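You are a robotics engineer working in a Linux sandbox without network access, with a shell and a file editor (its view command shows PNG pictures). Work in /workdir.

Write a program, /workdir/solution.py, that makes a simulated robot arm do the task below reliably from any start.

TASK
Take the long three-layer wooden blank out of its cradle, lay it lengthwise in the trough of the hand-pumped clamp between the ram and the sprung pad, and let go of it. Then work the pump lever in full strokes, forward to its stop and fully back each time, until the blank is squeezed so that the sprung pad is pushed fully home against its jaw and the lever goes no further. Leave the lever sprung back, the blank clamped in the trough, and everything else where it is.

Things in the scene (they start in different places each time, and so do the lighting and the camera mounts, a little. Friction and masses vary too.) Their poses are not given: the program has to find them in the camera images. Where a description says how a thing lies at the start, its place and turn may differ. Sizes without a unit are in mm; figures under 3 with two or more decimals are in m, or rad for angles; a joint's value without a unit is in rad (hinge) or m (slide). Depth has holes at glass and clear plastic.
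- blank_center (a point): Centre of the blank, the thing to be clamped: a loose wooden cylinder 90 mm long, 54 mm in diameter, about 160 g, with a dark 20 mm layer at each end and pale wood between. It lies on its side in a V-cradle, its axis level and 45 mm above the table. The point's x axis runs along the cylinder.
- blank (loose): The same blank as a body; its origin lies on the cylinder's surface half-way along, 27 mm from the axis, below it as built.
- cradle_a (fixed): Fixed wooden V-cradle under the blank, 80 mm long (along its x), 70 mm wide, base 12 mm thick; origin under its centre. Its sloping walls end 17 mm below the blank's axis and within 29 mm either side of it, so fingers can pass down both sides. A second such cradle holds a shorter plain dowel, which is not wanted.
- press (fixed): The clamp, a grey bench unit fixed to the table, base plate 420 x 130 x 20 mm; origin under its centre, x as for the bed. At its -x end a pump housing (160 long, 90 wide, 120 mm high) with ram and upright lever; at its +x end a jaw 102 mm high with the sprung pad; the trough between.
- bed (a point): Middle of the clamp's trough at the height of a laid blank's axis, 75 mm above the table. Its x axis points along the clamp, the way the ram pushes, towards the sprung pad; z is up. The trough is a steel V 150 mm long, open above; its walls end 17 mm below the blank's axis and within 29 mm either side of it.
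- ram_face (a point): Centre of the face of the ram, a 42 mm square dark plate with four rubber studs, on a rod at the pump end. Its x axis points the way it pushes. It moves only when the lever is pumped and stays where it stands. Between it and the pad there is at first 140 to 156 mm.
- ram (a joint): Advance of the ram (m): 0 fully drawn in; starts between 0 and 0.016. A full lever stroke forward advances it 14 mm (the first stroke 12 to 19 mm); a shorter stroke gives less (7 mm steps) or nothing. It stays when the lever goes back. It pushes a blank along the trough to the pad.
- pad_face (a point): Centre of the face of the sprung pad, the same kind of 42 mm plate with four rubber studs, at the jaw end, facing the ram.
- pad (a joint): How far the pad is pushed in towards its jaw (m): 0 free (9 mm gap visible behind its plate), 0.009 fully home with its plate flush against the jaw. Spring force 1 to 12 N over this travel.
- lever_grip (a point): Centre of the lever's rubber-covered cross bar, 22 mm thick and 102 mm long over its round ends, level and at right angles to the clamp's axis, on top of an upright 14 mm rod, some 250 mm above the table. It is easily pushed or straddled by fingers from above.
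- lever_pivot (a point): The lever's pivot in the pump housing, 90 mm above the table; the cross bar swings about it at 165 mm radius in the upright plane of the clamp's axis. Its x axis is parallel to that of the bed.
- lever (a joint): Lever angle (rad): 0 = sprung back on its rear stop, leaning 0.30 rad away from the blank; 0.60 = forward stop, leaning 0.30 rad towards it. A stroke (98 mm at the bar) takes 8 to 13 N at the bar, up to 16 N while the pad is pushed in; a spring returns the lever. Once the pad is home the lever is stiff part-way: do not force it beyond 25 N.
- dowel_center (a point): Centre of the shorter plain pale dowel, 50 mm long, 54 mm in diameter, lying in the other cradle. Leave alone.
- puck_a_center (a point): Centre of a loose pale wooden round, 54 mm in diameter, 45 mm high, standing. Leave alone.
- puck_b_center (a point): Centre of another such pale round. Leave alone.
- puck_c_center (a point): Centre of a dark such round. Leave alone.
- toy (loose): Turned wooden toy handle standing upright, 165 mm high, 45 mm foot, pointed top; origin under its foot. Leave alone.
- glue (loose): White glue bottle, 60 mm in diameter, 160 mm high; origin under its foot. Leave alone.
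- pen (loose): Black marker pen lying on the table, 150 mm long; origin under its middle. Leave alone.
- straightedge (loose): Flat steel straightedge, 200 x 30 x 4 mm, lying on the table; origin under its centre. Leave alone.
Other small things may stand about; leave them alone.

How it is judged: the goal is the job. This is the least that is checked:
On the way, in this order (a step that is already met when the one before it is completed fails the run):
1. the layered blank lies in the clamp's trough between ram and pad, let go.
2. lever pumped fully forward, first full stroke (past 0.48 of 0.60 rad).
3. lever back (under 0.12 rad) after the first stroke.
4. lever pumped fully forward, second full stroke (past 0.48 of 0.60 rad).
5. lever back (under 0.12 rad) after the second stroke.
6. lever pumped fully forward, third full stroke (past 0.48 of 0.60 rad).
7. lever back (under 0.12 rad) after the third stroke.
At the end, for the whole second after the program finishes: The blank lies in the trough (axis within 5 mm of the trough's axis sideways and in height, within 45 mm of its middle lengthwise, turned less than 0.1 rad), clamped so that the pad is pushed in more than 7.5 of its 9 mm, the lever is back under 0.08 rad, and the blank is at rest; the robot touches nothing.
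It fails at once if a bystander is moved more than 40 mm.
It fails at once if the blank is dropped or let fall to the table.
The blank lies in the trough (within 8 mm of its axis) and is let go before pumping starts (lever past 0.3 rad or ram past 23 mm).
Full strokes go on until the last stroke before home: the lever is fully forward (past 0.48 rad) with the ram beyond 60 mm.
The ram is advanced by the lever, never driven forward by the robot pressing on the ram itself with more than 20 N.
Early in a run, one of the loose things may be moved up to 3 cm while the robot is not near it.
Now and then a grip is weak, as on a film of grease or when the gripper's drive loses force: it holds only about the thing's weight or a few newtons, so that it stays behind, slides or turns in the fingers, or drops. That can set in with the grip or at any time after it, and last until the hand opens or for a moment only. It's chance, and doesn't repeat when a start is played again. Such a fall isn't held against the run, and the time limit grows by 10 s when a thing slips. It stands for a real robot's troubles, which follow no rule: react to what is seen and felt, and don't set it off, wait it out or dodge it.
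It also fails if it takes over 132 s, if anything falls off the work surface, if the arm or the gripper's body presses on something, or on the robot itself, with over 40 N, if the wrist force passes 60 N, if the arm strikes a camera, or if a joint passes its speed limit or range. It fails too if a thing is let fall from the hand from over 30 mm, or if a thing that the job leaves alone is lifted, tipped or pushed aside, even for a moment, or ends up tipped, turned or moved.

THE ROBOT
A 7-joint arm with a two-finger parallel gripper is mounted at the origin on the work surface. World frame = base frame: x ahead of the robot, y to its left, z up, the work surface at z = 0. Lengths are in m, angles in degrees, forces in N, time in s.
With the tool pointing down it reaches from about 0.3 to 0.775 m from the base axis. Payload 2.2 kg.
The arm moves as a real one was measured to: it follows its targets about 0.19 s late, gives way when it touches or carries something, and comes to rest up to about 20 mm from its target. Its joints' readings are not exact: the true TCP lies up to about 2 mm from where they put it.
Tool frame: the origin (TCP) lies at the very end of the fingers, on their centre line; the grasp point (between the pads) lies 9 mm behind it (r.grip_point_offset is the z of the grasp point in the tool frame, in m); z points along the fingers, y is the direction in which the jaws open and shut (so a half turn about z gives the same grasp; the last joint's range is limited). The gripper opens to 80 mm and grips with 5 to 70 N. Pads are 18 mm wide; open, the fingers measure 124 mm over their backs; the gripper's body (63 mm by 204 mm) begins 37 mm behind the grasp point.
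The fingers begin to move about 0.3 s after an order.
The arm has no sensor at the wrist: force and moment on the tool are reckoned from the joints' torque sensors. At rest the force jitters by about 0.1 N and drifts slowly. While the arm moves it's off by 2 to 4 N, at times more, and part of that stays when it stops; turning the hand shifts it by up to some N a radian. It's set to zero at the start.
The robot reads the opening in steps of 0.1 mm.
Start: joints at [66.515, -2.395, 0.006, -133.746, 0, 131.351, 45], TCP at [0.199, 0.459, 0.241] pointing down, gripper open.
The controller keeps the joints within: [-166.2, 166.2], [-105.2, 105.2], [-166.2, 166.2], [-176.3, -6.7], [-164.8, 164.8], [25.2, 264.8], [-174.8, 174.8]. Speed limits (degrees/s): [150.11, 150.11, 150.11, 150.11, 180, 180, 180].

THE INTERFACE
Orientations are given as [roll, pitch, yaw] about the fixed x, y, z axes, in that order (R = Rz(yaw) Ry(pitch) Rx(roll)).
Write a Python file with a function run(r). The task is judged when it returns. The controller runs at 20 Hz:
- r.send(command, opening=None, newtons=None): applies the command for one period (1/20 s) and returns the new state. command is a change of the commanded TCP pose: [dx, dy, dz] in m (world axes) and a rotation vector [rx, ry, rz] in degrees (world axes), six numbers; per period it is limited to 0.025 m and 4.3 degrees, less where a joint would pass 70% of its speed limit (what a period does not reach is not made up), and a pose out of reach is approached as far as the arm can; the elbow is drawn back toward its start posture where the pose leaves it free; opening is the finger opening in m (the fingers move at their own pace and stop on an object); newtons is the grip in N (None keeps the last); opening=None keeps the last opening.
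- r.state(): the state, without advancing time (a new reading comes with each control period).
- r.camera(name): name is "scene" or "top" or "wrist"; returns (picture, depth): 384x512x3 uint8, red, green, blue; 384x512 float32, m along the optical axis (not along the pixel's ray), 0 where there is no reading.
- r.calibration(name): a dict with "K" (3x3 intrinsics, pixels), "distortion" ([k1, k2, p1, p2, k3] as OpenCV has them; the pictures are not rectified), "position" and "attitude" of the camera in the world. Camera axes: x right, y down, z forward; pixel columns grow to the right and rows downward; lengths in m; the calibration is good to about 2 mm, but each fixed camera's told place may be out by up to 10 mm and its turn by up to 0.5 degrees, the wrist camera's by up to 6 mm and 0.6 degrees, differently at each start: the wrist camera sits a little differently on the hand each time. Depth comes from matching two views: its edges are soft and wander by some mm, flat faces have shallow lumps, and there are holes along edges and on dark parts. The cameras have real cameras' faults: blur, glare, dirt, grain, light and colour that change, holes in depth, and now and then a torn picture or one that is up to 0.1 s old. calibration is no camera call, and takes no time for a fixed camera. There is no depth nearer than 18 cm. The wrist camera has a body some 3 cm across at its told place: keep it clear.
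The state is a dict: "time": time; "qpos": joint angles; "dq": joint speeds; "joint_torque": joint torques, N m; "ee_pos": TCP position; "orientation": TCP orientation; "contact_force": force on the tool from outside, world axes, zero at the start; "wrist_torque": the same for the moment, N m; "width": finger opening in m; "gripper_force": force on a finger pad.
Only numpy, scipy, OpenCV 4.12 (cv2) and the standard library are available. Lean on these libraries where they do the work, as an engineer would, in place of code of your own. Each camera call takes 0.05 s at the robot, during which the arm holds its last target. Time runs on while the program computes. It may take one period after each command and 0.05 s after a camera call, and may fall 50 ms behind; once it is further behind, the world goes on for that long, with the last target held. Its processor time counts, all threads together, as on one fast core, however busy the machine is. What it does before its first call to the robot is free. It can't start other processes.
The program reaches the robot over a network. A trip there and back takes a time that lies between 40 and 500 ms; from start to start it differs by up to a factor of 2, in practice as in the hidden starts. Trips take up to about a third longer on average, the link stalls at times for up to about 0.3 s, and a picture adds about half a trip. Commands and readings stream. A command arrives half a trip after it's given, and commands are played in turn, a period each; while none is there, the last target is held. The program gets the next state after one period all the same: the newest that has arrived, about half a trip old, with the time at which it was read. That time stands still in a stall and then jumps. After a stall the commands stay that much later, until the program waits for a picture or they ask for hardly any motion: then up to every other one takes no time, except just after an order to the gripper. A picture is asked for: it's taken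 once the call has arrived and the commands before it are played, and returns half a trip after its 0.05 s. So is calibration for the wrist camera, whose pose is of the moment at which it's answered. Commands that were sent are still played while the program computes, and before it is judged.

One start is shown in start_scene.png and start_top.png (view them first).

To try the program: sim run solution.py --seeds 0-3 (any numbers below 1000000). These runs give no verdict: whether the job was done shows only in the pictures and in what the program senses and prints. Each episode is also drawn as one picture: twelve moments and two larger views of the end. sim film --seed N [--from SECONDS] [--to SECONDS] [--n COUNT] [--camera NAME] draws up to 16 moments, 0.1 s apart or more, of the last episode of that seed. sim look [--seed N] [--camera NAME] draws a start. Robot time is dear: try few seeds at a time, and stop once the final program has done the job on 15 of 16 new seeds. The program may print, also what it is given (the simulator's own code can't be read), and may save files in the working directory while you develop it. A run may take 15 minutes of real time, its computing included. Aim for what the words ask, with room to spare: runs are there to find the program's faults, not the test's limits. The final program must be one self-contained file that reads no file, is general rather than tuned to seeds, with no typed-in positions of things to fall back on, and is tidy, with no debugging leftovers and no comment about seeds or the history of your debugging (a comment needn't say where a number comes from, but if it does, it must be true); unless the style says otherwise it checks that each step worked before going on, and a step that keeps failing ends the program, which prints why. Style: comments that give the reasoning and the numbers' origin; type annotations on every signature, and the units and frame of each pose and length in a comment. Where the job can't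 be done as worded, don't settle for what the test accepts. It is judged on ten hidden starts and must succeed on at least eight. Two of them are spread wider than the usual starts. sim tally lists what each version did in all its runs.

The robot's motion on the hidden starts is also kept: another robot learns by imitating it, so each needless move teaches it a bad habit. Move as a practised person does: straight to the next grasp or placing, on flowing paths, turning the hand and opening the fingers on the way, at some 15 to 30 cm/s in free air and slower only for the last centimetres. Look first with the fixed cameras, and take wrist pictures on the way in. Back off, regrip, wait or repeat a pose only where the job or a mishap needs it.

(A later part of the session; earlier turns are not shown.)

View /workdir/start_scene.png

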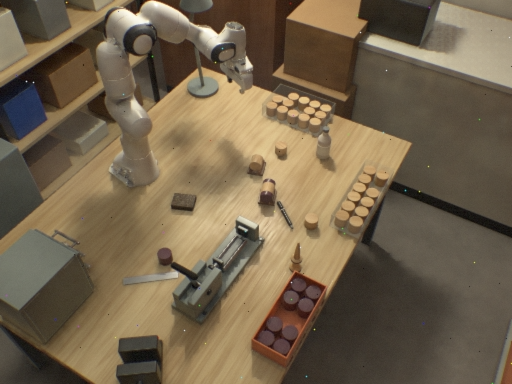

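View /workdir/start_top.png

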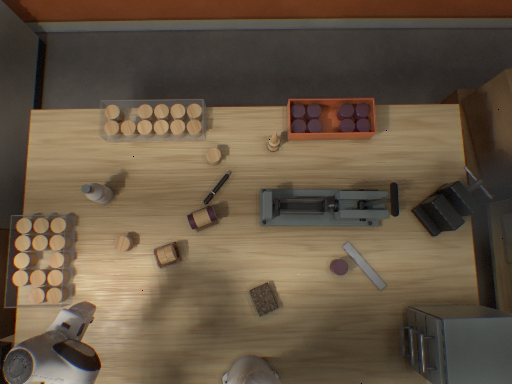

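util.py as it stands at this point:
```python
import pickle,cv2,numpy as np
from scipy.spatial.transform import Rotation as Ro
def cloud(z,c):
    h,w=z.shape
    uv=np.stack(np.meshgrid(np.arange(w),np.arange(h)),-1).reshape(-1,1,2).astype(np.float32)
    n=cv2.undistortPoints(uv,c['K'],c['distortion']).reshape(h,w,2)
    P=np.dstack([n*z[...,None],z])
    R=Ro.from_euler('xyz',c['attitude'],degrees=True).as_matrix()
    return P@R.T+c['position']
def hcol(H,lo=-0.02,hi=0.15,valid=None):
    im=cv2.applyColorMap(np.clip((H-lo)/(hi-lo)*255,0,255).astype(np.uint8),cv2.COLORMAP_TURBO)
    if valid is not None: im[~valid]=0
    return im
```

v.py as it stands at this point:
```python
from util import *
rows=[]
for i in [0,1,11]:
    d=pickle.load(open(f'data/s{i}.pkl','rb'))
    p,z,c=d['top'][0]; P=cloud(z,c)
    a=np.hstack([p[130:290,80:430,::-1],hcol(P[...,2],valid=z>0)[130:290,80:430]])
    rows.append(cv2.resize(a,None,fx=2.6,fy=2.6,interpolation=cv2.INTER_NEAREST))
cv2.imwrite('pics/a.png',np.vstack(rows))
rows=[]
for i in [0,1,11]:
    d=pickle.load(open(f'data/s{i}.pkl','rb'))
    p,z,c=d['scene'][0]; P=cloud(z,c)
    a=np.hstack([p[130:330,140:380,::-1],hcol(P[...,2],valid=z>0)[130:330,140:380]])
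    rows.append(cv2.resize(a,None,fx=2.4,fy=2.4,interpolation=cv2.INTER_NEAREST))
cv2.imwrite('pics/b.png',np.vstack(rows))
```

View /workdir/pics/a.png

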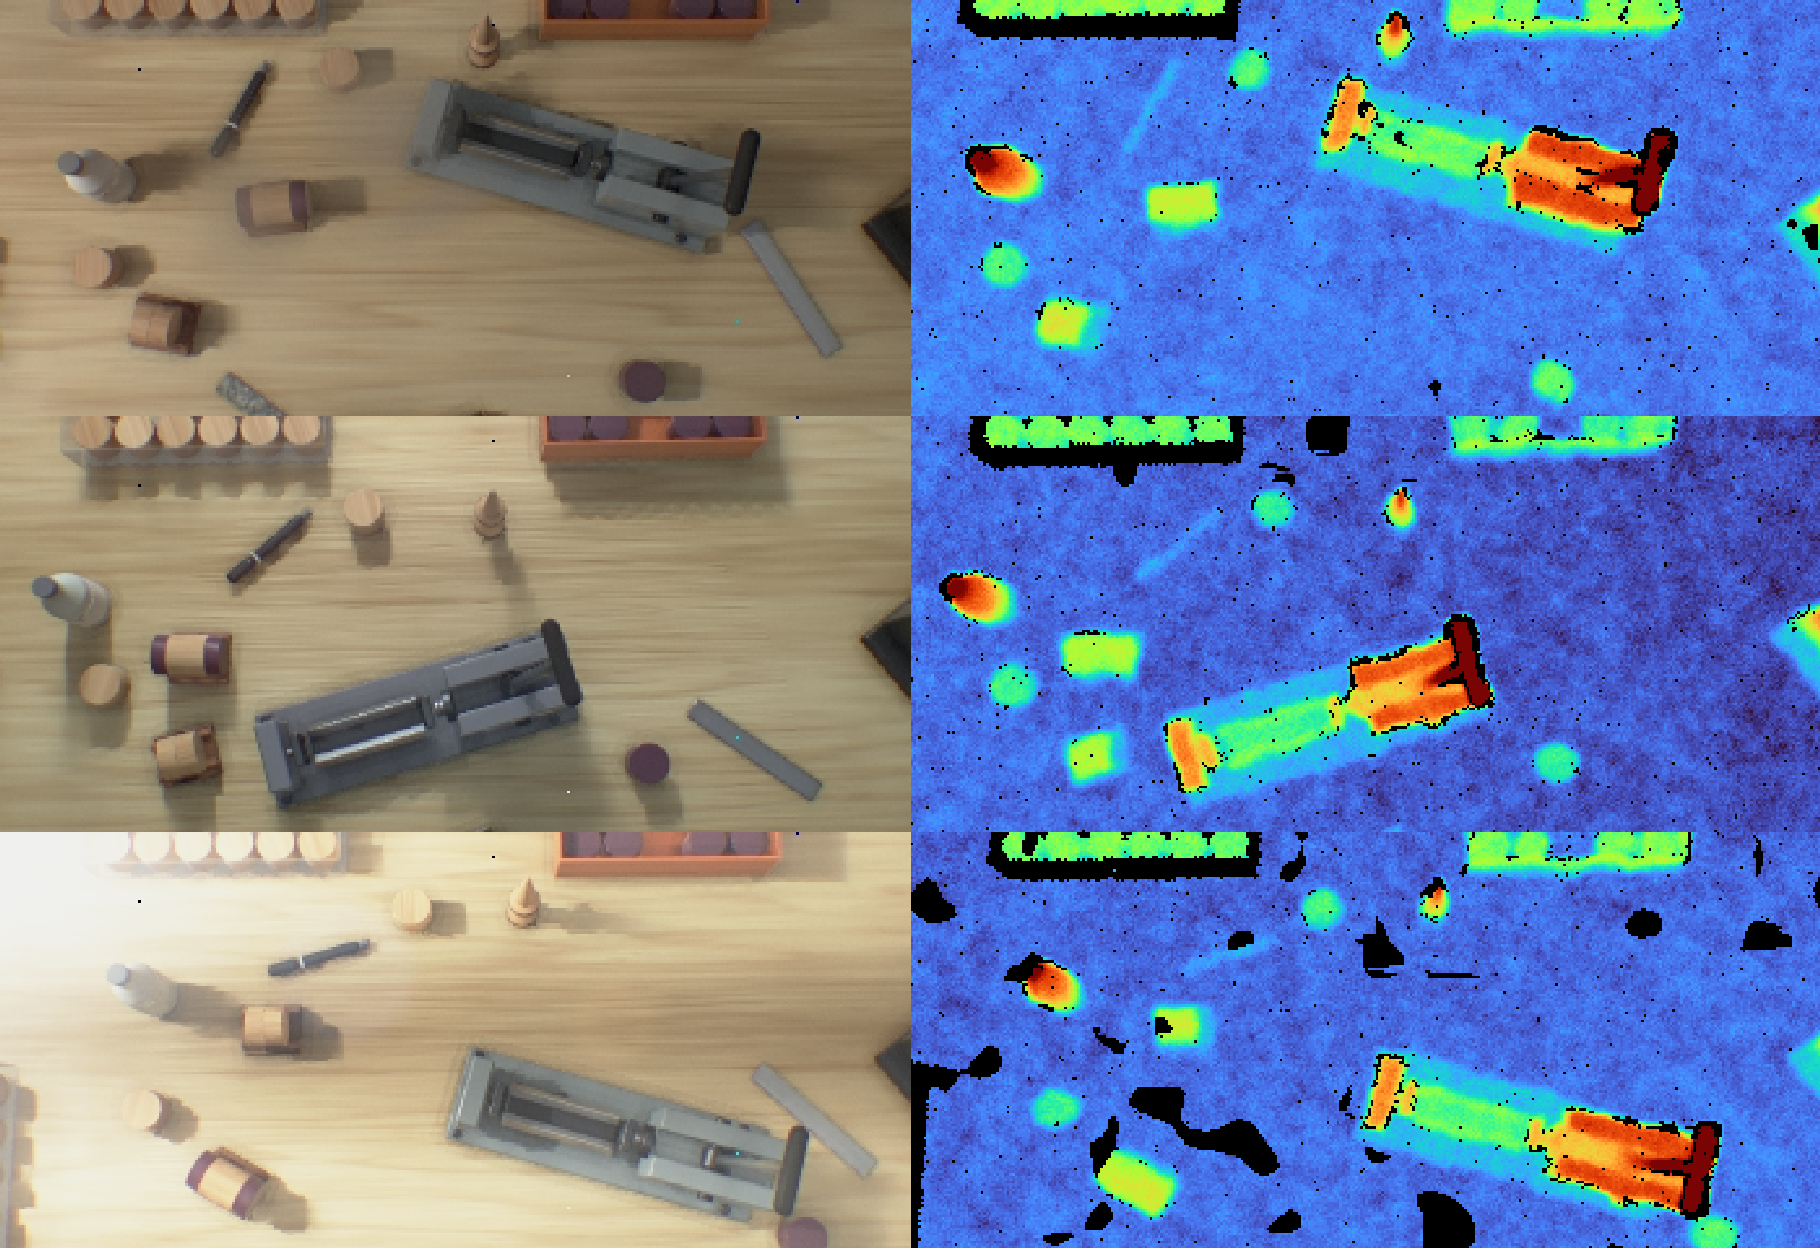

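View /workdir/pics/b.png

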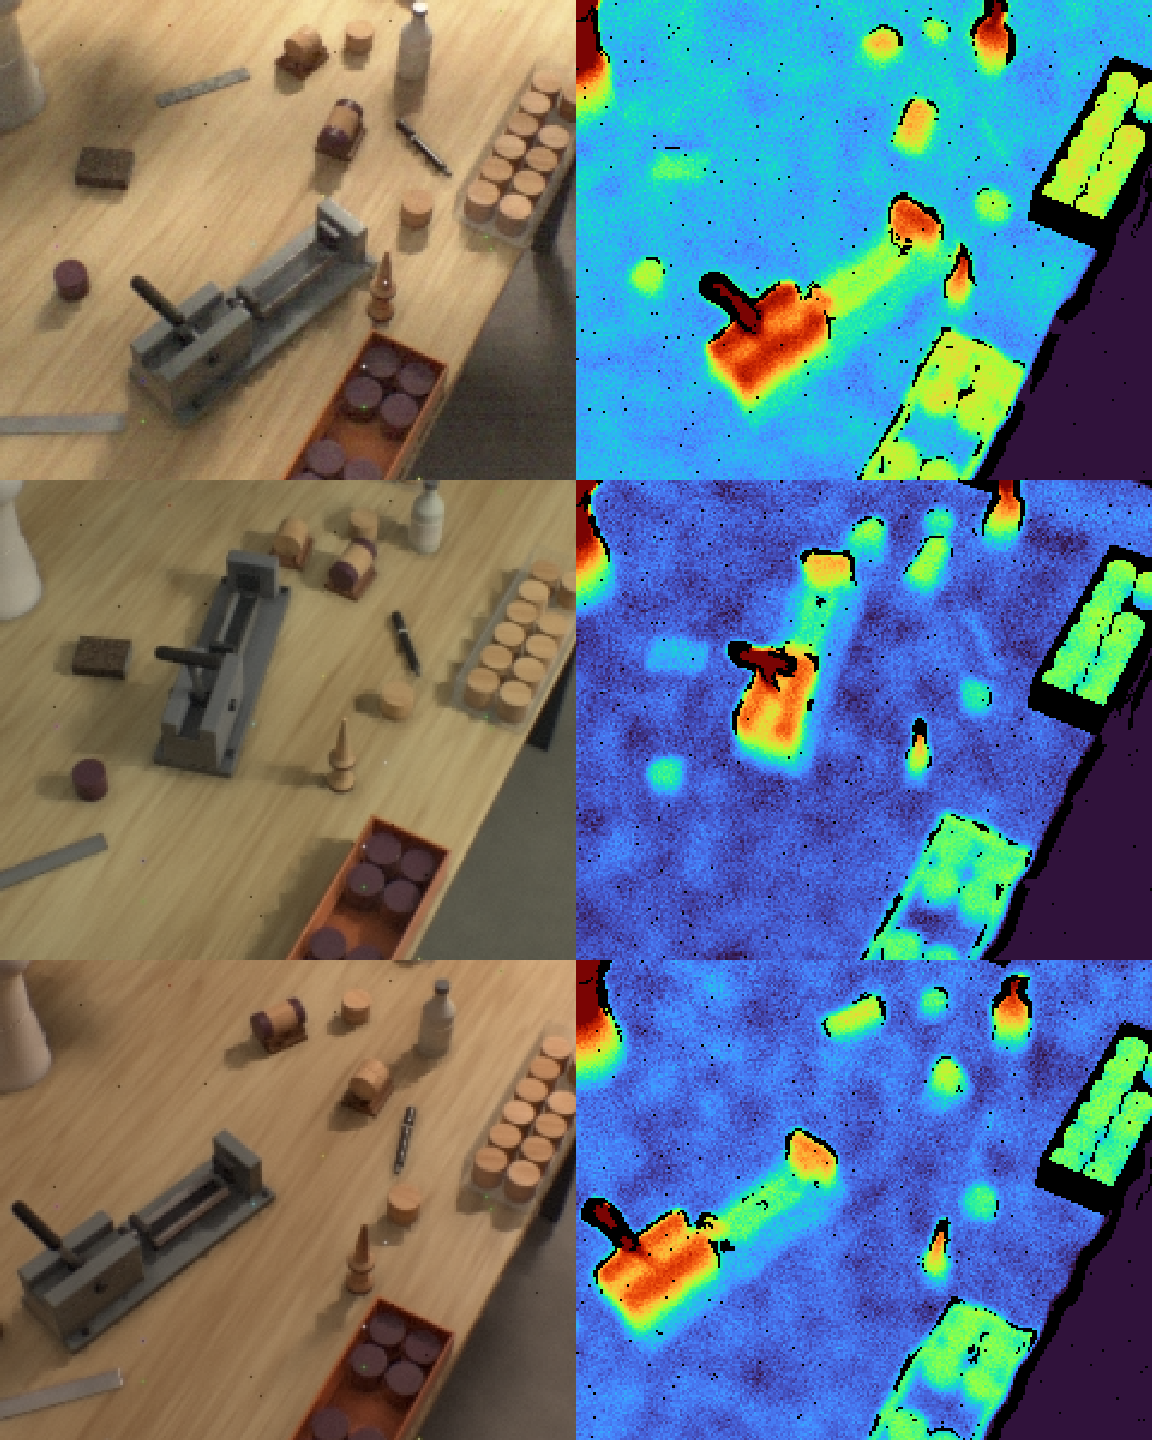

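```bash
cd /workdir; cat >> util.py <<'E'
def level(P,z,c):
    m=(z>0)&(abs(P[...,2])<0.035)&(P[...,0]>0.2)&(P[...,0]<0.85)&(abs(P[...,1])<0.6)
    Q=P[m][::5]; A=np.c_[Q[:,:2],np.ones(len(Q))]; k=np.ones(len(Q),bool)
    for t in [0.015,0.008,0.006,0.006]:
        w=np.linalg.lstsq(A[k],Q[k,2],rcond=None)[0]; e=Q[:,2]-A@w; k=abs(e)<t
    n=np.array([-w[0],-w[1],1]); n/=np.linalg.norm(n)
    R=Ro.from_rotvec(np.cross(n,[0,0,1])).as_matrix()
    o=c['position']; P2=(P-o)@R.T+o
    dz=np.median(((Q[k]-o)@R.T+o)[:,2]); P2[...,2]-=dz
    return P2,(np.degrees(w[:2]),dz,e[k].std())
E
cat > v.py <<'E'
from util import *
acc=[]
for i in range(12):
    d=pickle.load(open(f'data/s{i}.pkl','rb'))
    p,z,c=d['top'][0]; P,info=level(cloud(z,c),z,c)
    m=((P[...,2]>0.03)&(z>0)).astype(np.uint8)
    m=cv2.morphologyEx(m,cv2.MORPH_CLOSE,np.ones((3,3),np.uint8))
    n,lab=cv2.connectedComponents(m)
    for j in range(1,n):
        Q=P[(lab==j)&(z>0)]
        if len(Q)>1500 and 0.4<Q[:,0].mean()<0.8 and -.4<Q[:,1].mean()<.2:
            h=Q[(Q[:,2]>0.09)&(Q[:,2]<0.13)]
            mu=h[:,:2].mean(0); u=np.linalg.svd(h[:,:2]-mu,full_matrices=False)[2][0]; u*=np.sign(u[1]); v=np.array([-u[1],u[0]])
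            s=(h[:,:2]-mu)@u; jaw=np.median(s[s>0.15]); o=mu+u*(jaw-0.19)
            print(i,info,o,np.degrees(np.arctan2(u[1],u[0])))
            A=P[z>0]; L=np.c_[(A[:,:2]-o)@u,(A[:,:2]-o)@v,A[:,2],p[z>0]]
            acc.append(L[(abs(L[:,0])<0.28)&(abs(L[:,1])<0.1)])
L=np.vstack(acc)
im=np.zeros((1000,1400,3),np.uint8)
col=hcol(L[:,2:3],0,0.14)[:,0]
for l,c in zip(L,col):
    cv2.circle(im,(int(700+l[0]*2500),int(250-l[1]*2500)),2,c.tolist(),-1)
    if abs(l[1])<0.05: cv2.circle(im,(int(700+l[0]*2500),int(990-l[2]*1800)),1,c.tolist(),-1)
for x in range(-25,26,5): cv2.putText(im,str(x*10),(700+x*25-10,520),0,0.5,(255,255,255)); cv2.line(im,(700+x*25,525),(700+x*25,1000),(90,90,90))
cv2.imwrite('pics/a.png',im)
E
python3 v.py
```

View /workdir/pics/a.png

```text
0 (array([-0.13416984,  0.09637564]), np.float64(0.005377926489861573), np.float64(0.00291741745485461)) [ 0.637118   -0.18946207] 71.79962869626041
1 (array([-0.09033891,  0.44127998]), np.float64(-0.0016477490175692555), np.float64(0.0029399283457597044)) [0.45460213 0.02409565] 105.02815413690064
2 (array([0.24542089, 0.08085554]), np.float64(0.0055908736187479935), np.float64(0.002945121757475773)) [ 0.46186173 -0.09543166] 75.23218595236966
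3 (array([-0.09358949, -0.32603787]), np.float64(0.004116917121354979), np.float64(0.0029784727253808776)) [ 0.54108538 -0.14714068] 93.284074813893
4 (array([-0.15271215,  0.05600587]), np.float64(-0.002870840722978496), np.float64(0.0029785342185228592)) [ 0.51482254 -0.20024533] 74.17232467301791
5 (array([-0.04159328,  0.04346354]), np.float64(-0.010018017720454298), np.float64(0.002940195686296472)) [0.53056306 0.01561159] 81.79075435877247
6 (array([ 0.04360983, -0.37461976]), np.float64(-0.0009242677389669218), np.float64(0.0029535432416574704)) [ 0.49265109 -0.03358594] 85.57388130456712
7 (array([ 0.31813693, -0.0135963 ]), np.float64(0.0019259761283518806), np.float64(0.0029616618732668564)) [ 0.6282148  -0.09834592] 78.70741805861216
8 (array([-0.03066671, -0.01789093]), np.float64(0.0045959871928861196), np.float64(0.0029442243191302596)) [ 0.57498724 -0.16300621] 99.01481941814424
9 (array([ 0.06158276, -0.06197086]), np.float64(0.0014861856866204004), np.float64(0.0029802215152764607)) [ 0.48866723 -0.22999574] 98.1663400991406
10 (array([-0.07621642,  0.38835733]), np.float64(-0.004681349562379089), np.float64(0.0029491093322503)) [ 0.67622877 -0.15479835] 76.06207679129916
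11 (array([-0.33697414, -0.06765004]), np.float64(0.0031821055305439883), np.float64(0.002952800438754763)) [ 0.44594837 -0.21351847] 73.50531314473959
```

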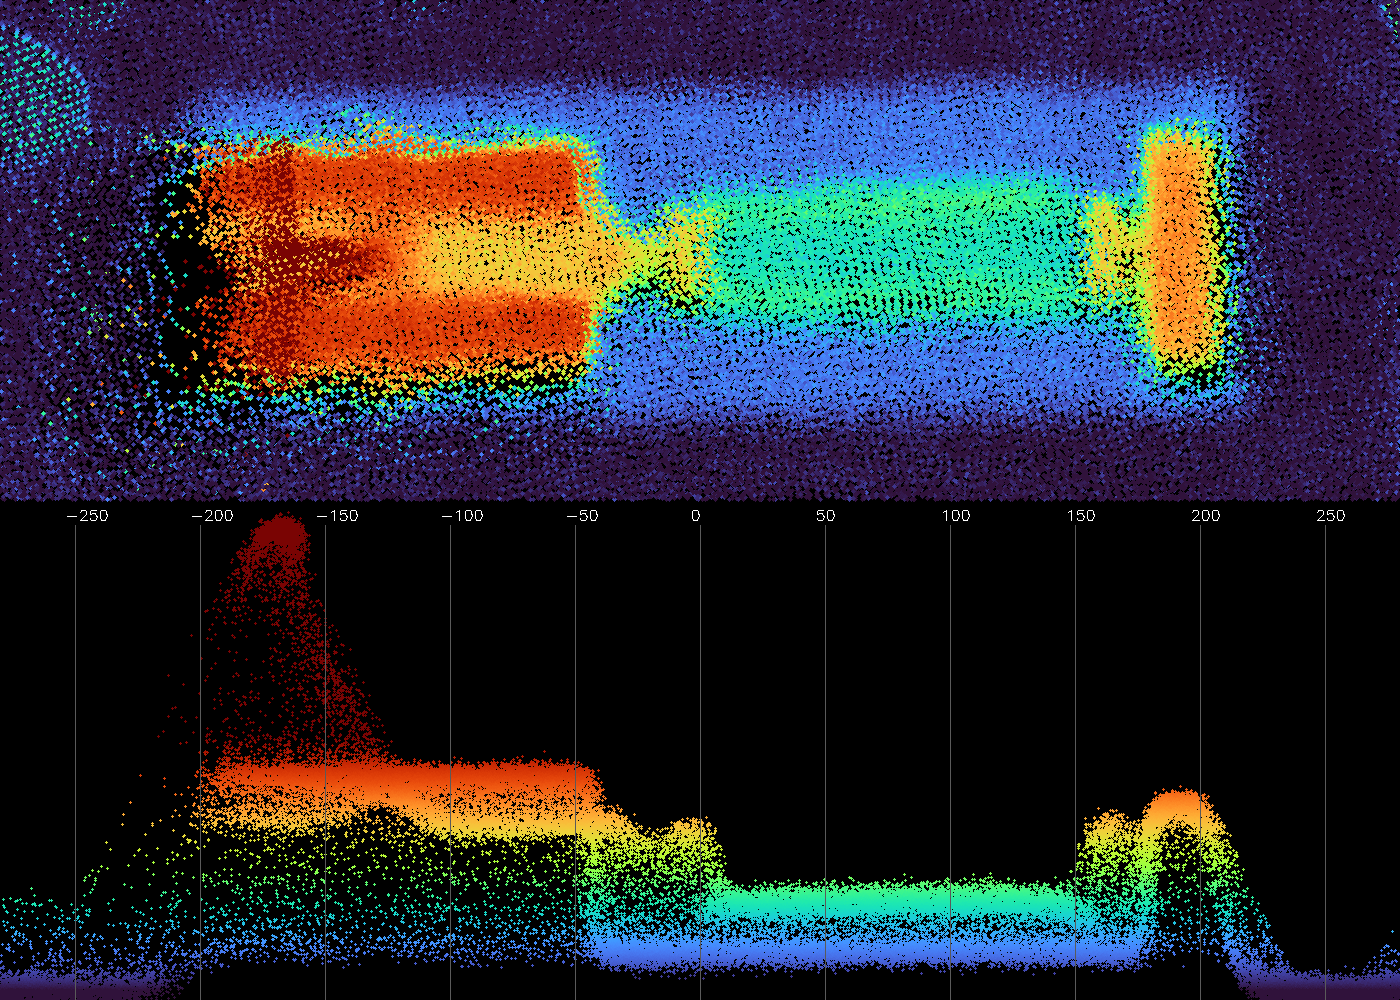

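```bash
cd /workdir; cat > exp1.py <<'E'
import pickle,sys
sys.path.insert(0,'/workdir')
from util import *
def run(r):
    log=[];pics=[]
    st=r.state(); c0=r.calibration('wrist'); st=r.state()
    pics.append(('wrist',None,None,c0,st))
    pos=np.array([0.199,0.459,0.241]); yaw=66.515
    def go(p,y,T,hold=20,op=None):
        nonlocal pos,yaw
        n=int(T*20); p0=pos.copy(); y0=yaw; p=np.array(p)
        for i in range(1,n+1+hold):
            t=min(i/n,1); s=t**3*(10-15*t+6*t*t)
            q=p0+(p-p0)*s; w=y0+(y-y0)*s
            st=r.send([*(q-pos),0,0,w-yaw],op); pos=q; yaw=w
            log.append((pos.copy(),yaw,st))
    def pic():
        p,z=r.camera('wrist'); s=r.state(); c=r.calibration('wrist'); pics.append(('wrist',p,z,c,r.state())); print(s['time'],r.state()['time'],s['ee_pos']-pos,s['orientation'],yaw,s['contact_force'])
    pic()
    o=np.array([0.637,-0.189,0]); a=np.radians(71.8); u=np.array([np.cos(a),np.sin(a),0])
    go([0.59,0.21,0.22],95,2);pic()
    go([0.59,0.21,0.16],95,1);pic()
    go(o+u*0.14+[0,0,.24],71.8,1.6);pic()
    go(o+u*0.078+[0,0,.18],71.8,1);pic()
    go(o+u*0.0+[0,0,.30],71.8,1.2,op=0.0);pic()
    go(o+u*-0.2+[0,0,.30],71.8,1.5);pic()
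    pickle.dump((log,pics),open('data/e1.pkl','wb'))
E
sim run exp1.py --seeds 0-0
cat > v.py <<'E'
from util import *
log,pics=pickle.load(open('data/e1.pkl','rb'))
rows=[]
for n,p,z,c,s in pics:
    R=Ro.from_euler('xyz',s['orientation'],degrees=True); Rc=Ro.from_euler('xyz',c['attitude'],degrees=True)
    print(R.inv().apply(c['position']-s['ee_pos']),(R.inv()*Rc).as_euler('xyz',degrees=True))
    if p is None: continue
    P=cloud(z,c); rows.append(np.hstack([p[...,::-1],hcol(P[...,2],valid=z>0)]))
rows.append(rows[0]*0)
cv2.imwrite('pics/a.png',np.vstack([np.hstack(rows[i:i+2]) for i in range(0,8,2)]))
np.set_printoptions(precision=1,suppress=True,linewidth=150)
for p,y,s in log[::3]: print('%.2f'%s['time'],p*1000,(s['ee_pos']-p)*1000,s['orientation']-[0,0,y],s['contact_force'],'%.1f'%(s['width']*1000))
E
python3 v.py
```

View /workdir/pics/a.png

```text
seed 0: ran (21.67 s)
  peaks (forces smoothed over 0.04 s; joint_speed as a share of its limit): {'wrist_N': 1.32, 'joint_speed': 0.41}
  printed:
    0.65 0.9667 [ 1.85894918e-05 -8.28532050e-04 -1.66036920e-03] [179.99989858   0.21117465  66.52102106] 66.515 [-0.04744005 -0.25982724  0.06181956]
    4.4833 4.8083 [-0.00325142  0.00123935 -0.0061471 ] [179.28211549  -0.53369545  94.05551091] 95.0 [-4.17281119  0.31588021 -1.12051553]
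    7.3417 7.6417 [-0.00188907  0.00058235 -0.00487533] [-1.79143292e+02 -9.43383006e-02  9.48545890e+01] 95.0 [-4.15283339  0.71046365 -0.67150052]
    10.7917 11.0917 [-0.00250269  0.00190583 -0.00579095] [179.26932248  -0.37181812  71.46654975] 71.8 [-1.23338223  0.14132417  0.69163436]
    13.6083 13.925 [-3.96480836e-05  1.79224903e-03 -4.67773500e-03] [-1.79187757e+02 -3.60644613e-02  7.09308228e+01] 71.8 [-0.95354728  0.52268199  0.15342271]
    16.6333 16.925 [ 0.00315007  0.00205496 -0.00867597] [179.32373902  -0.44793439  70.63760193] 71.8 [-0.78076667  1.11422861 -0.87793386]
    19.9333 20.225 [-0.00114852  0.00279535 -0.00603243] [179.40637448   0.40127949  70.77967961] 71.8 [-0.76467251  0.78696781 -0.59376655]
seed 0 drawn, picture: /workdir/pics/film_13_0.png
1 run
[ 0.08278758  0.02370925 -0.09237326] [-2.20300455e+01 -1.11737045e-03  8.99826089e+01]
[ 0.08278644  0.02370933 -0.09238161] [-2.20289765e+01 -9.20824546e-04  8.99827690e+01]
[ 0.08277704  0.02371275 -0.09237603] [-2.20291264e+01 -1.85934179e-03  8.99839028e+01]
[ 0.08278064  0.02370847 -0.09237059] [-2.20295621e+01 -1.67885606e-03  8.99828696e+01]
[ 0.08278694  0.02370562 -0.09236691] [-2.20294117e+01 -2.19852893e-03  8.99829218e+01]
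[ 0.08280162  0.02370676 -0.09238453] [-2.20276993e+01 -1.08576722e-03  8.99813015e+01]
[ 0.08279682  0.02370494 -0.09238424] [-2.20291134e+01 -1.65773311e-03  8.99819294e+01]
[ 0.08277661  0.02370937 -0.0923846 ] [-2.20288454e+01 -3.17219861e-04  8.99837259e+01]
1.01 [199.1 459.  241. ] [-0.  -0.8 -1.7] [180.    0.2   0. ] [ 0.1 -0.2 -0. ] 80.5
1.18 [202.3 456.9 240.8] [-3.3  1.3 -1.5] [180.    0.2  -0.2] [ 0.1 -0.3 -0. ] 80.5
1.30 [214.8 448.9 240.1] [-15.8   9.3  -0.8] [180.    0.2  -1.1] [ 0.1 -0.3  0. ] 80.5
1.48 [239.5 433.2 238.8] [-40.4  24.9   0.5] [180.    0.2  -2.9] [ 0.1 -0.2  0. ] 80.5
1.62 [276.3 409.8 236.8] [-76.6  48.1   2.5] [-180.     0.2   -5.7] [ 0.1  0.5 -0.1] 80.5
1.76 [323.1 380.  234.3] [-118.5   75.2    4.5] [-180.     0.3   -9.1] [-1.   1.7 -1.9] 80.5
1.90 [376.2 346.2 231.5] [-156.1  100.     5.7] [-179.9    0.5  -11.9] [-1.6  0.4 -0.6] 80.5
2.07 [430.9 311.3 228.5] [-175.4  113.2    6.6] [-179.7    0.7  -13.6] [-2.9  0.7 -2. ] 80.5
2.22 [482.4 278.5 225.8] [-183.1  116.9    8.5] [-179.5    0.5  -14.5] [-3.3  0.6 -1.4] 80.5
2.33 [526.2 250.6 223.4] [-189.5  116.2    8.9] [-179.5    0.3  -14.9] [-2.   1.1 -1.7] 80.5
2.50 [559.1 229.7 221.7] [-165.5   93.9    8.3] [-179.9    0.2  -12.9] [-2.2  0.6 -1.4] 80.5
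2.67 [579.6 216.6 220.6] [-128.6   68.1    7.8] [179.6  -0.  -10.2] [-3.   1.2 -0.8] 80.5
2.83 [588.5 210.9 220.1] [-87.5  42.8   5.2] [178.9  -0.2  -7.2] [-3.1 -0.4  0.7] 80.5
2.98 [590. 210. 220.] [-51.1  20.3   1.3] [178.6   0.   -4.6] [-2.9  1.1 -1.3] 80.5
3.12 [590. 210. 220.] [-24.3   3.6  -2. ] [178.7   0.5  -2.7] [-3.4 -1.4 -1.7] 80.5
3.27 [590. 210. 220.] [-9.2 -4.1 -4.2] [178.8   0.8  -1.7] [-4.   0.3  0.5] 80.5
3.42 [590. 210. 220.] [-3.9 -4.1 -5.3] [178.9   0.8  -1.2] [-4.7 -0.4 -0.9] 80.5
3.58 [590. 210. 220.] [-3.5 -1.6 -5.4] [178.9   0.5  -1.1] [-5.4  0.9 -0.7] 80.5
3.73 [590. 210. 220.] [-3.5 -0.2 -5.3] [179.    0.3  -1. ] [-4.7  0.1 -1.5] 80.5
3.88 [590. 210. 220.] [-3.4  0.2 -5.5] [179.1   0.1  -1. ] [-4.6 -0.4 -1.1] 80.5
4.86 [590.  210.  219.9] [-3.2  1.3 -6.1] [179.3  -0.6  -0.9] [-4.4 -0.  -1.1] 80.5
5.01 [590.  210.  216.5] [-3.2  1.3 -2.6] [179.3  -0.6  -0.9] [-4.4  0.1 -1.2] 80.5
5.16 [590.  210.  205.9] [-3.2  1.3  8. ] [179.3  -0.6  -0.9] [-4.5  0.  -1.1] 80.5
5.29 [590. 210. 190.] [-3.2  1.4 23.8] [179.3  -0.6  -0.9] [-4.3  0.  -1. ] 80.5
5.45 [590.  210.  174.1] [-3.3  1.4 39.3] [179.3  -0.6  -0.8] [-4.3 -0.2 -0.5] 80.5
5.61 [590.  210.  163.5] [-4.2  1.  45.1] [179.8  -0.5  -0.8] [-4.6  0.6  0.4] 80.5
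5.75 [590.  210.  160.1] [-5.1  0.5 37.6] [-179.6   -0.3   -0.8] [-3.7  0.6  0.8] 80.5
5.91 [590. 210. 160.] [-3.7  0.7 20.5] [-179.3   -0.1   -0.8] [-4.1 -0.5  0.3] 80.5
6.06 [590. 210. 160.] [-2.8  0.9  5.1] [-179.2   -0.    -0.8] [-3.9  0.8 -1.1] 80.5
6.21 [590. 210. 160.] [-2.4  0.9 -3.1] [-179.1    0.    -0.7] [-3.1 -0.5 -0.9] 80.5
6.36 [590. 210. 160.] [-2.2  0.9 -4.2] [-179.2    0.    -0.6] [-3.3  0.1 -0.7] 80.5
6.47 [590. 210. 160.] [-2.1  0.9 -4.3] [-179.2   -0.    -0.6] [-3.5  0.3 -0.3] 80.5
6.65 [590. 210. 160.] [-2.   0.8 -4.5] [-179.2   -0.    -0.5] [-3.7  0.2 -0.3] 80.5
6.82 [590. 210. 160.] [-2.   0.7 -4.6] [-179.2   -0.    -0.4] [-4.1  0.6 -0.6] 80.5
7.79 [590.6 208.1 160.6] [-2.6  2.5 -5.5] [-179.1   -0.1    0. ] [-3.6  1.1 -0.8] 80.5
7.95 [594.4 197.  163.9] [-6.3 13.6 -8.8] [-179.1   -0.1    1. ] [-3.6  1.1 -0.8] 80.5
8.10 [602.6 173.  171.1] [-14.5  37.7 -16. ] [-179.1   -0.1    3.1] [-3.5  1.3 -0.7] 80.5
8.25 [615.  136.8 182. ] [-26.4  72.5 -26.9] [-179.1   -0.1    6.2] [-4.8  0.4  0. ] 80.5
8.39 [630.1  92.5 195.3] [-39.2 110.2 -40.2] [-179.1   -0.1    9.4] [-5.3  1.5 -0.4] 80.5
8.54 [645.9  46.1 209.3] [-48.4 139.3 -51.8] [-179.4   -0.2   11.7] [-4.7  2.8 -0.8] 80.5
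8.70 [660.3   4.  222. ] [-48.4 147.4 -55.7] [179.7  -0.1  12.2] [-4.1  1.9 -0. ] 80.5
8.85 [671.3 -28.5 231.7] [-44.1 135.1 -52.3] [179.3   0.2  10.9] [-3.3  1.4 -0.5] 80.5
8.97 [678.  -48.1 237.6] [-39.2 116.4 -46. ] [179.1   0.5   9.4] [-2.2  0.1 -0.7] 80.5
9.15 [680.5 -55.4 239.8] [-27.8  66.9 -26.8] [178.9   0.8   5.4] [-1.5  1.3 -0. ] 80.5
9.29 [680.7 -56.  240. ] [-19.4  33.5 -13. ] [178.8   0.7   2.5] [ 0.  -0.6 -1.1] 80.5
9.42 [680.7 -56.  240. ] [-12.9  13.2  -6.2] [178.8   0.6   0.7] [-1.7 -1.5 -0.7] 80.5
9.58 [680.7 -56.  240. ] [-7.1  0.1 -3.9] [178.9   0.7  -0.4] [-2.1  0.   0.3] 80.5
9.75 [680.7 -56.  240. ] [-4.3 -2.  -4.8] [179.    0.8  -0.5] [-1.4 -1.1 -0.6] 80.5
9.88 [680.7 -56.  240. ] [-3.5 -0.6 -5.4] [179.    0.7  -0.4] [-1.1 -0.4  0.2] 80.5
10.03 [680.7 -56.  240. ] [-3.1  0.7 -5.5] [179.1   0.5  -0.3] [-2.2 -0.7  0.2] 80.5
10.20 [680.7 -56.  240. ] [-2.9  0.9 -5.5] [179.1   0.3  -0.3] [-1.5 -0.3  0.3] 80.5
11.19 [680.6 -56.5 239.5] [-2.3  2.5 -5.2] [179.3  -0.4  -0.3] [-1.4  0.2  0.3] 80.5
11.35 [678.7 -62.1 233.8] [-0.4  8.1  0.5] [179.3  -0.4  -0.3] [-1.5  0.2  0.2] 80.5
11.49 [674.6 -74.7 221. ] [ 3.7 20.7 13.3] [179.3  -0.4  -0.3] [-1.6  0.1  0.3] 80.5
11.62 [669.2 -90.9 204.4] [ 9.  37.  29.8] [179.3  -0.5  -0.3] [-1.5  0.6  0.4] 80.5
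11.79 [ 664.5 -105.3  189.8] [13.1 47.7 42.1] [179.5  -0.4  -0.6] [-0.3  1.3 -0.2] 80.5
11.93 [ 661.9 -113.3  181.6] [13.6 47.1 43.6] [-180.    -0.2   -1.1] [-0.1  1.6  0.7] 80.5
12.08 [ 661.4 -114.9  180. ] [ 9.5 31.7 29.8] [-179.5    0.    -1.4] [-1.   1.2  1.3] 80.5
12.24 [ 661.4 -114.9  180. ] [ 4.1 13.3 11.6] [-179.3    0.2   -1.5] [-1.6  0.8  0.5] 80.5
12.38 [ 661.4 -114.9  180. ] [0.6 3.  0.5] [-179.2    0.2   -1.5] [-1.6 -0.1  0.6] 80.5
12.53 [ 661.4 -114.9  180. ] [-0.8 -0.3 -4.1] [-179.1    0.1   -1.5] [ 0.2  0.7 -0.7] 80.5
12.69 [ 661.4 -114.9  180. ] [-0.2  1.3 -4.2] [-179.2    0.    -1.3] [-0.5  0.8 -0.5] 80.5
12.84 [ 661.4 -114.9  180. ] [ 0.   2.4 -4.3] [-179.2    0.    -1.2] [ 0.2  1.1 -0.2] 80.5
12.97 [ 661.4 -114.9  180. ] [ 0.   2.3 -4.4] [-179.2    0.    -1.1] [ 0.2  0.4 -0.1] 80.5
13.98 [ 661.3 -115.   180.1] [-0.   1.9 -4.8] [-179.2   -0.    -0.9] [-1.2  0.5  0.2] 80.5
14.11 [ 660.5 -117.5  184.3] [ 0.8  4.5 -8.9] [-179.2   -0.    -0.9] [-1.2  0.6  0.1] 80.5
14.27 [ 657.7 -126.2  198.3] [  3.7  13.1 -23. ] [-179.2   -0.    -0.9] [-1.3  0.5  0.2] 80.5
14.43 [ 652.9 -140.6  221.6] [  8.4  27.4 -46.3] [-179.2   -0.    -0.8] [-1.2  0.4  0.2] 80.5
14.57 [ 647.3 -157.7  249.3] [ 13.8  42.9 -73.8] [-179.2    0.    -0.9] [-1.8  0.3 -0.8] 78.4
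14.70 [ 642.1 -173.4  274.8] [ 19.1  52.8 -94.2] [-179.7    0.    -1.2] [-1.5  1.1 -2. ] 66.5
14.88 [ 638.6 -184.2  292.3] [ 20.9  49.  -91.5] [179.6  -0.1  -1.3] [ 0.1  0.1 -1.7] 49.0
15.01 [ 637.1 -188.6  299.4] [ 17.8  38.5 -73.8] [179.5  -0.3  -1.4] [-0.8  1.  -0.8] 35.6
15.18 [ 637. -189.  300.] [ 11.4  20.8 -42.1] [179.3  -0.5  -1.4] [-0.7  0.1  0.2] 19.0
15.32 [ 637. -189.  300.] [  6.5   9.3 -20.9] [179.2  -0.6  -1.4] [-1.6  0.8  0.2] 4.1
15.43 [ 637. -189.  300.] [  4.4   4.3 -12. ] [179.2  -0.7  -1.4] [-1.  -0.5 -0.6] 0.4
15.62 [ 637. -189.  300.] [ 3.5  2.  -8.4] [179.2  -0.6  -1.4] [-0.4 -0.1 -0.8] 0.4
15.77 [ 637. -189.  300.] [ 3.2  1.9 -8.5] [179.3  -0.5  -1.4] [ 0.   0.4 -1.1] 0.4
15.93 [ 637. -189.  300.] [ 3.1  1.8 -8.6] [179.3  -0.5  -1.3] [-0.4  1.  -1.2] 0.4
16.08 [ 637. -189.  300.] [ 3.1  1.9 -8.6] [179.3  -0.5  -1.3] [-0.4  1.1 -1. ] 0.4
17.02 [ 636.8 -189.5  300. ] [ 3.3  2.6 -8.7] [179.3  -0.5  -1.2] [-0.7  0.8 -0.9] 0.4
17.18 [ 634.8 -195.7  300. ] [ 5.4  8.8 -8.7] [179.3  -0.5  -1.2] [-0.7  0.9 -0.9] 0.4
17.31 [ 629.4 -212.2  300. ] [10.8 25.3 -8.7] [179.3  -0.5  -1.2] [-0.7  0.9 -0.9] 0.4
17.47 [ 620.7 -238.7  300. ] [19.4 51.6 -8.7] [179.3  -0.4  -1.2] [-0.9  0.2 -1.1] 0.4
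17.62 [ 609.7 -272.2  300. ] [29.4 81.6 -8.7] [179.3  -0.4  -1.3] [-1.9  1.1 -2.2] 0.4
17.77 [ 598.1 -307.5  300. ] [ 37.4 105.1  -8.7] [179.3  -0.4  -1.3] [-1.1  2.3 -0.7] 0.4
17.93 [ 587.6 -339.1  300. ] [ 40.  113.7  -8.7] [179.3  -0.3  -1.2] [-0.1  0.9  0.3] 0.4
18.07 [ 580.  -362.5  300. ] [ 35.2 104.6  -8.2] [179.3  -0.1  -1.2] [-0.7  1.9 -0.8] 0.4
18.18 [ 575.7 -375.3  300. ] [28.5 91.3 -6.8] [179.3   0.1  -1.2] [-2.1  0.8 -1.4] 0.4
18.38 [ 574.6 -378.9  300. ] [12.1 51.1 -4.6] [179.3   0.5  -1.3] [-0.9  1.1  0.5] 0.4
18.51 [ 574.5 -379.   300. ] [ 3.4 27.2 -4.8] [179.4   0.6  -1.2] [-1.3 -0.5 -0. ] 0.4
18.68 [ 574.5 -379.   300. ] [-2.5  7.7 -5.8] [179.4   0.8  -1.2] [-2.4  0.8 -0.2] 0.4
18.82 [ 574.5 -379.   300. ] [-3.3  1.9 -6.3] [179.5   0.8  -1.2] [-1.5  0.7 -0.9] 0.4
18.98 [ 574.5 -379.   300. ] [-2.5  1.3 -6.3] [179.5   0.8  -1.2] [-0.3 -0.4 -0.9] 0.4
19.12 [ 574.5 -379.   300. ] [-2.2  1.5 -6. ] [179.5   0.8  -1.1] [-0.1 -0.1 -0.6] 0.4
19.27 [ 574.5 -379.   300. ] [-1.7  2.1 -5.9] [179.5   0.8  -1.1] [-0.3  0.7 -0.9] 0.4
19.43 [ 574.5 -379.   300. ] [-1.4  2.6 -5.9] [179.5   0.7  -1. ] [-1.1  0.2 -1.4] 0.4
```

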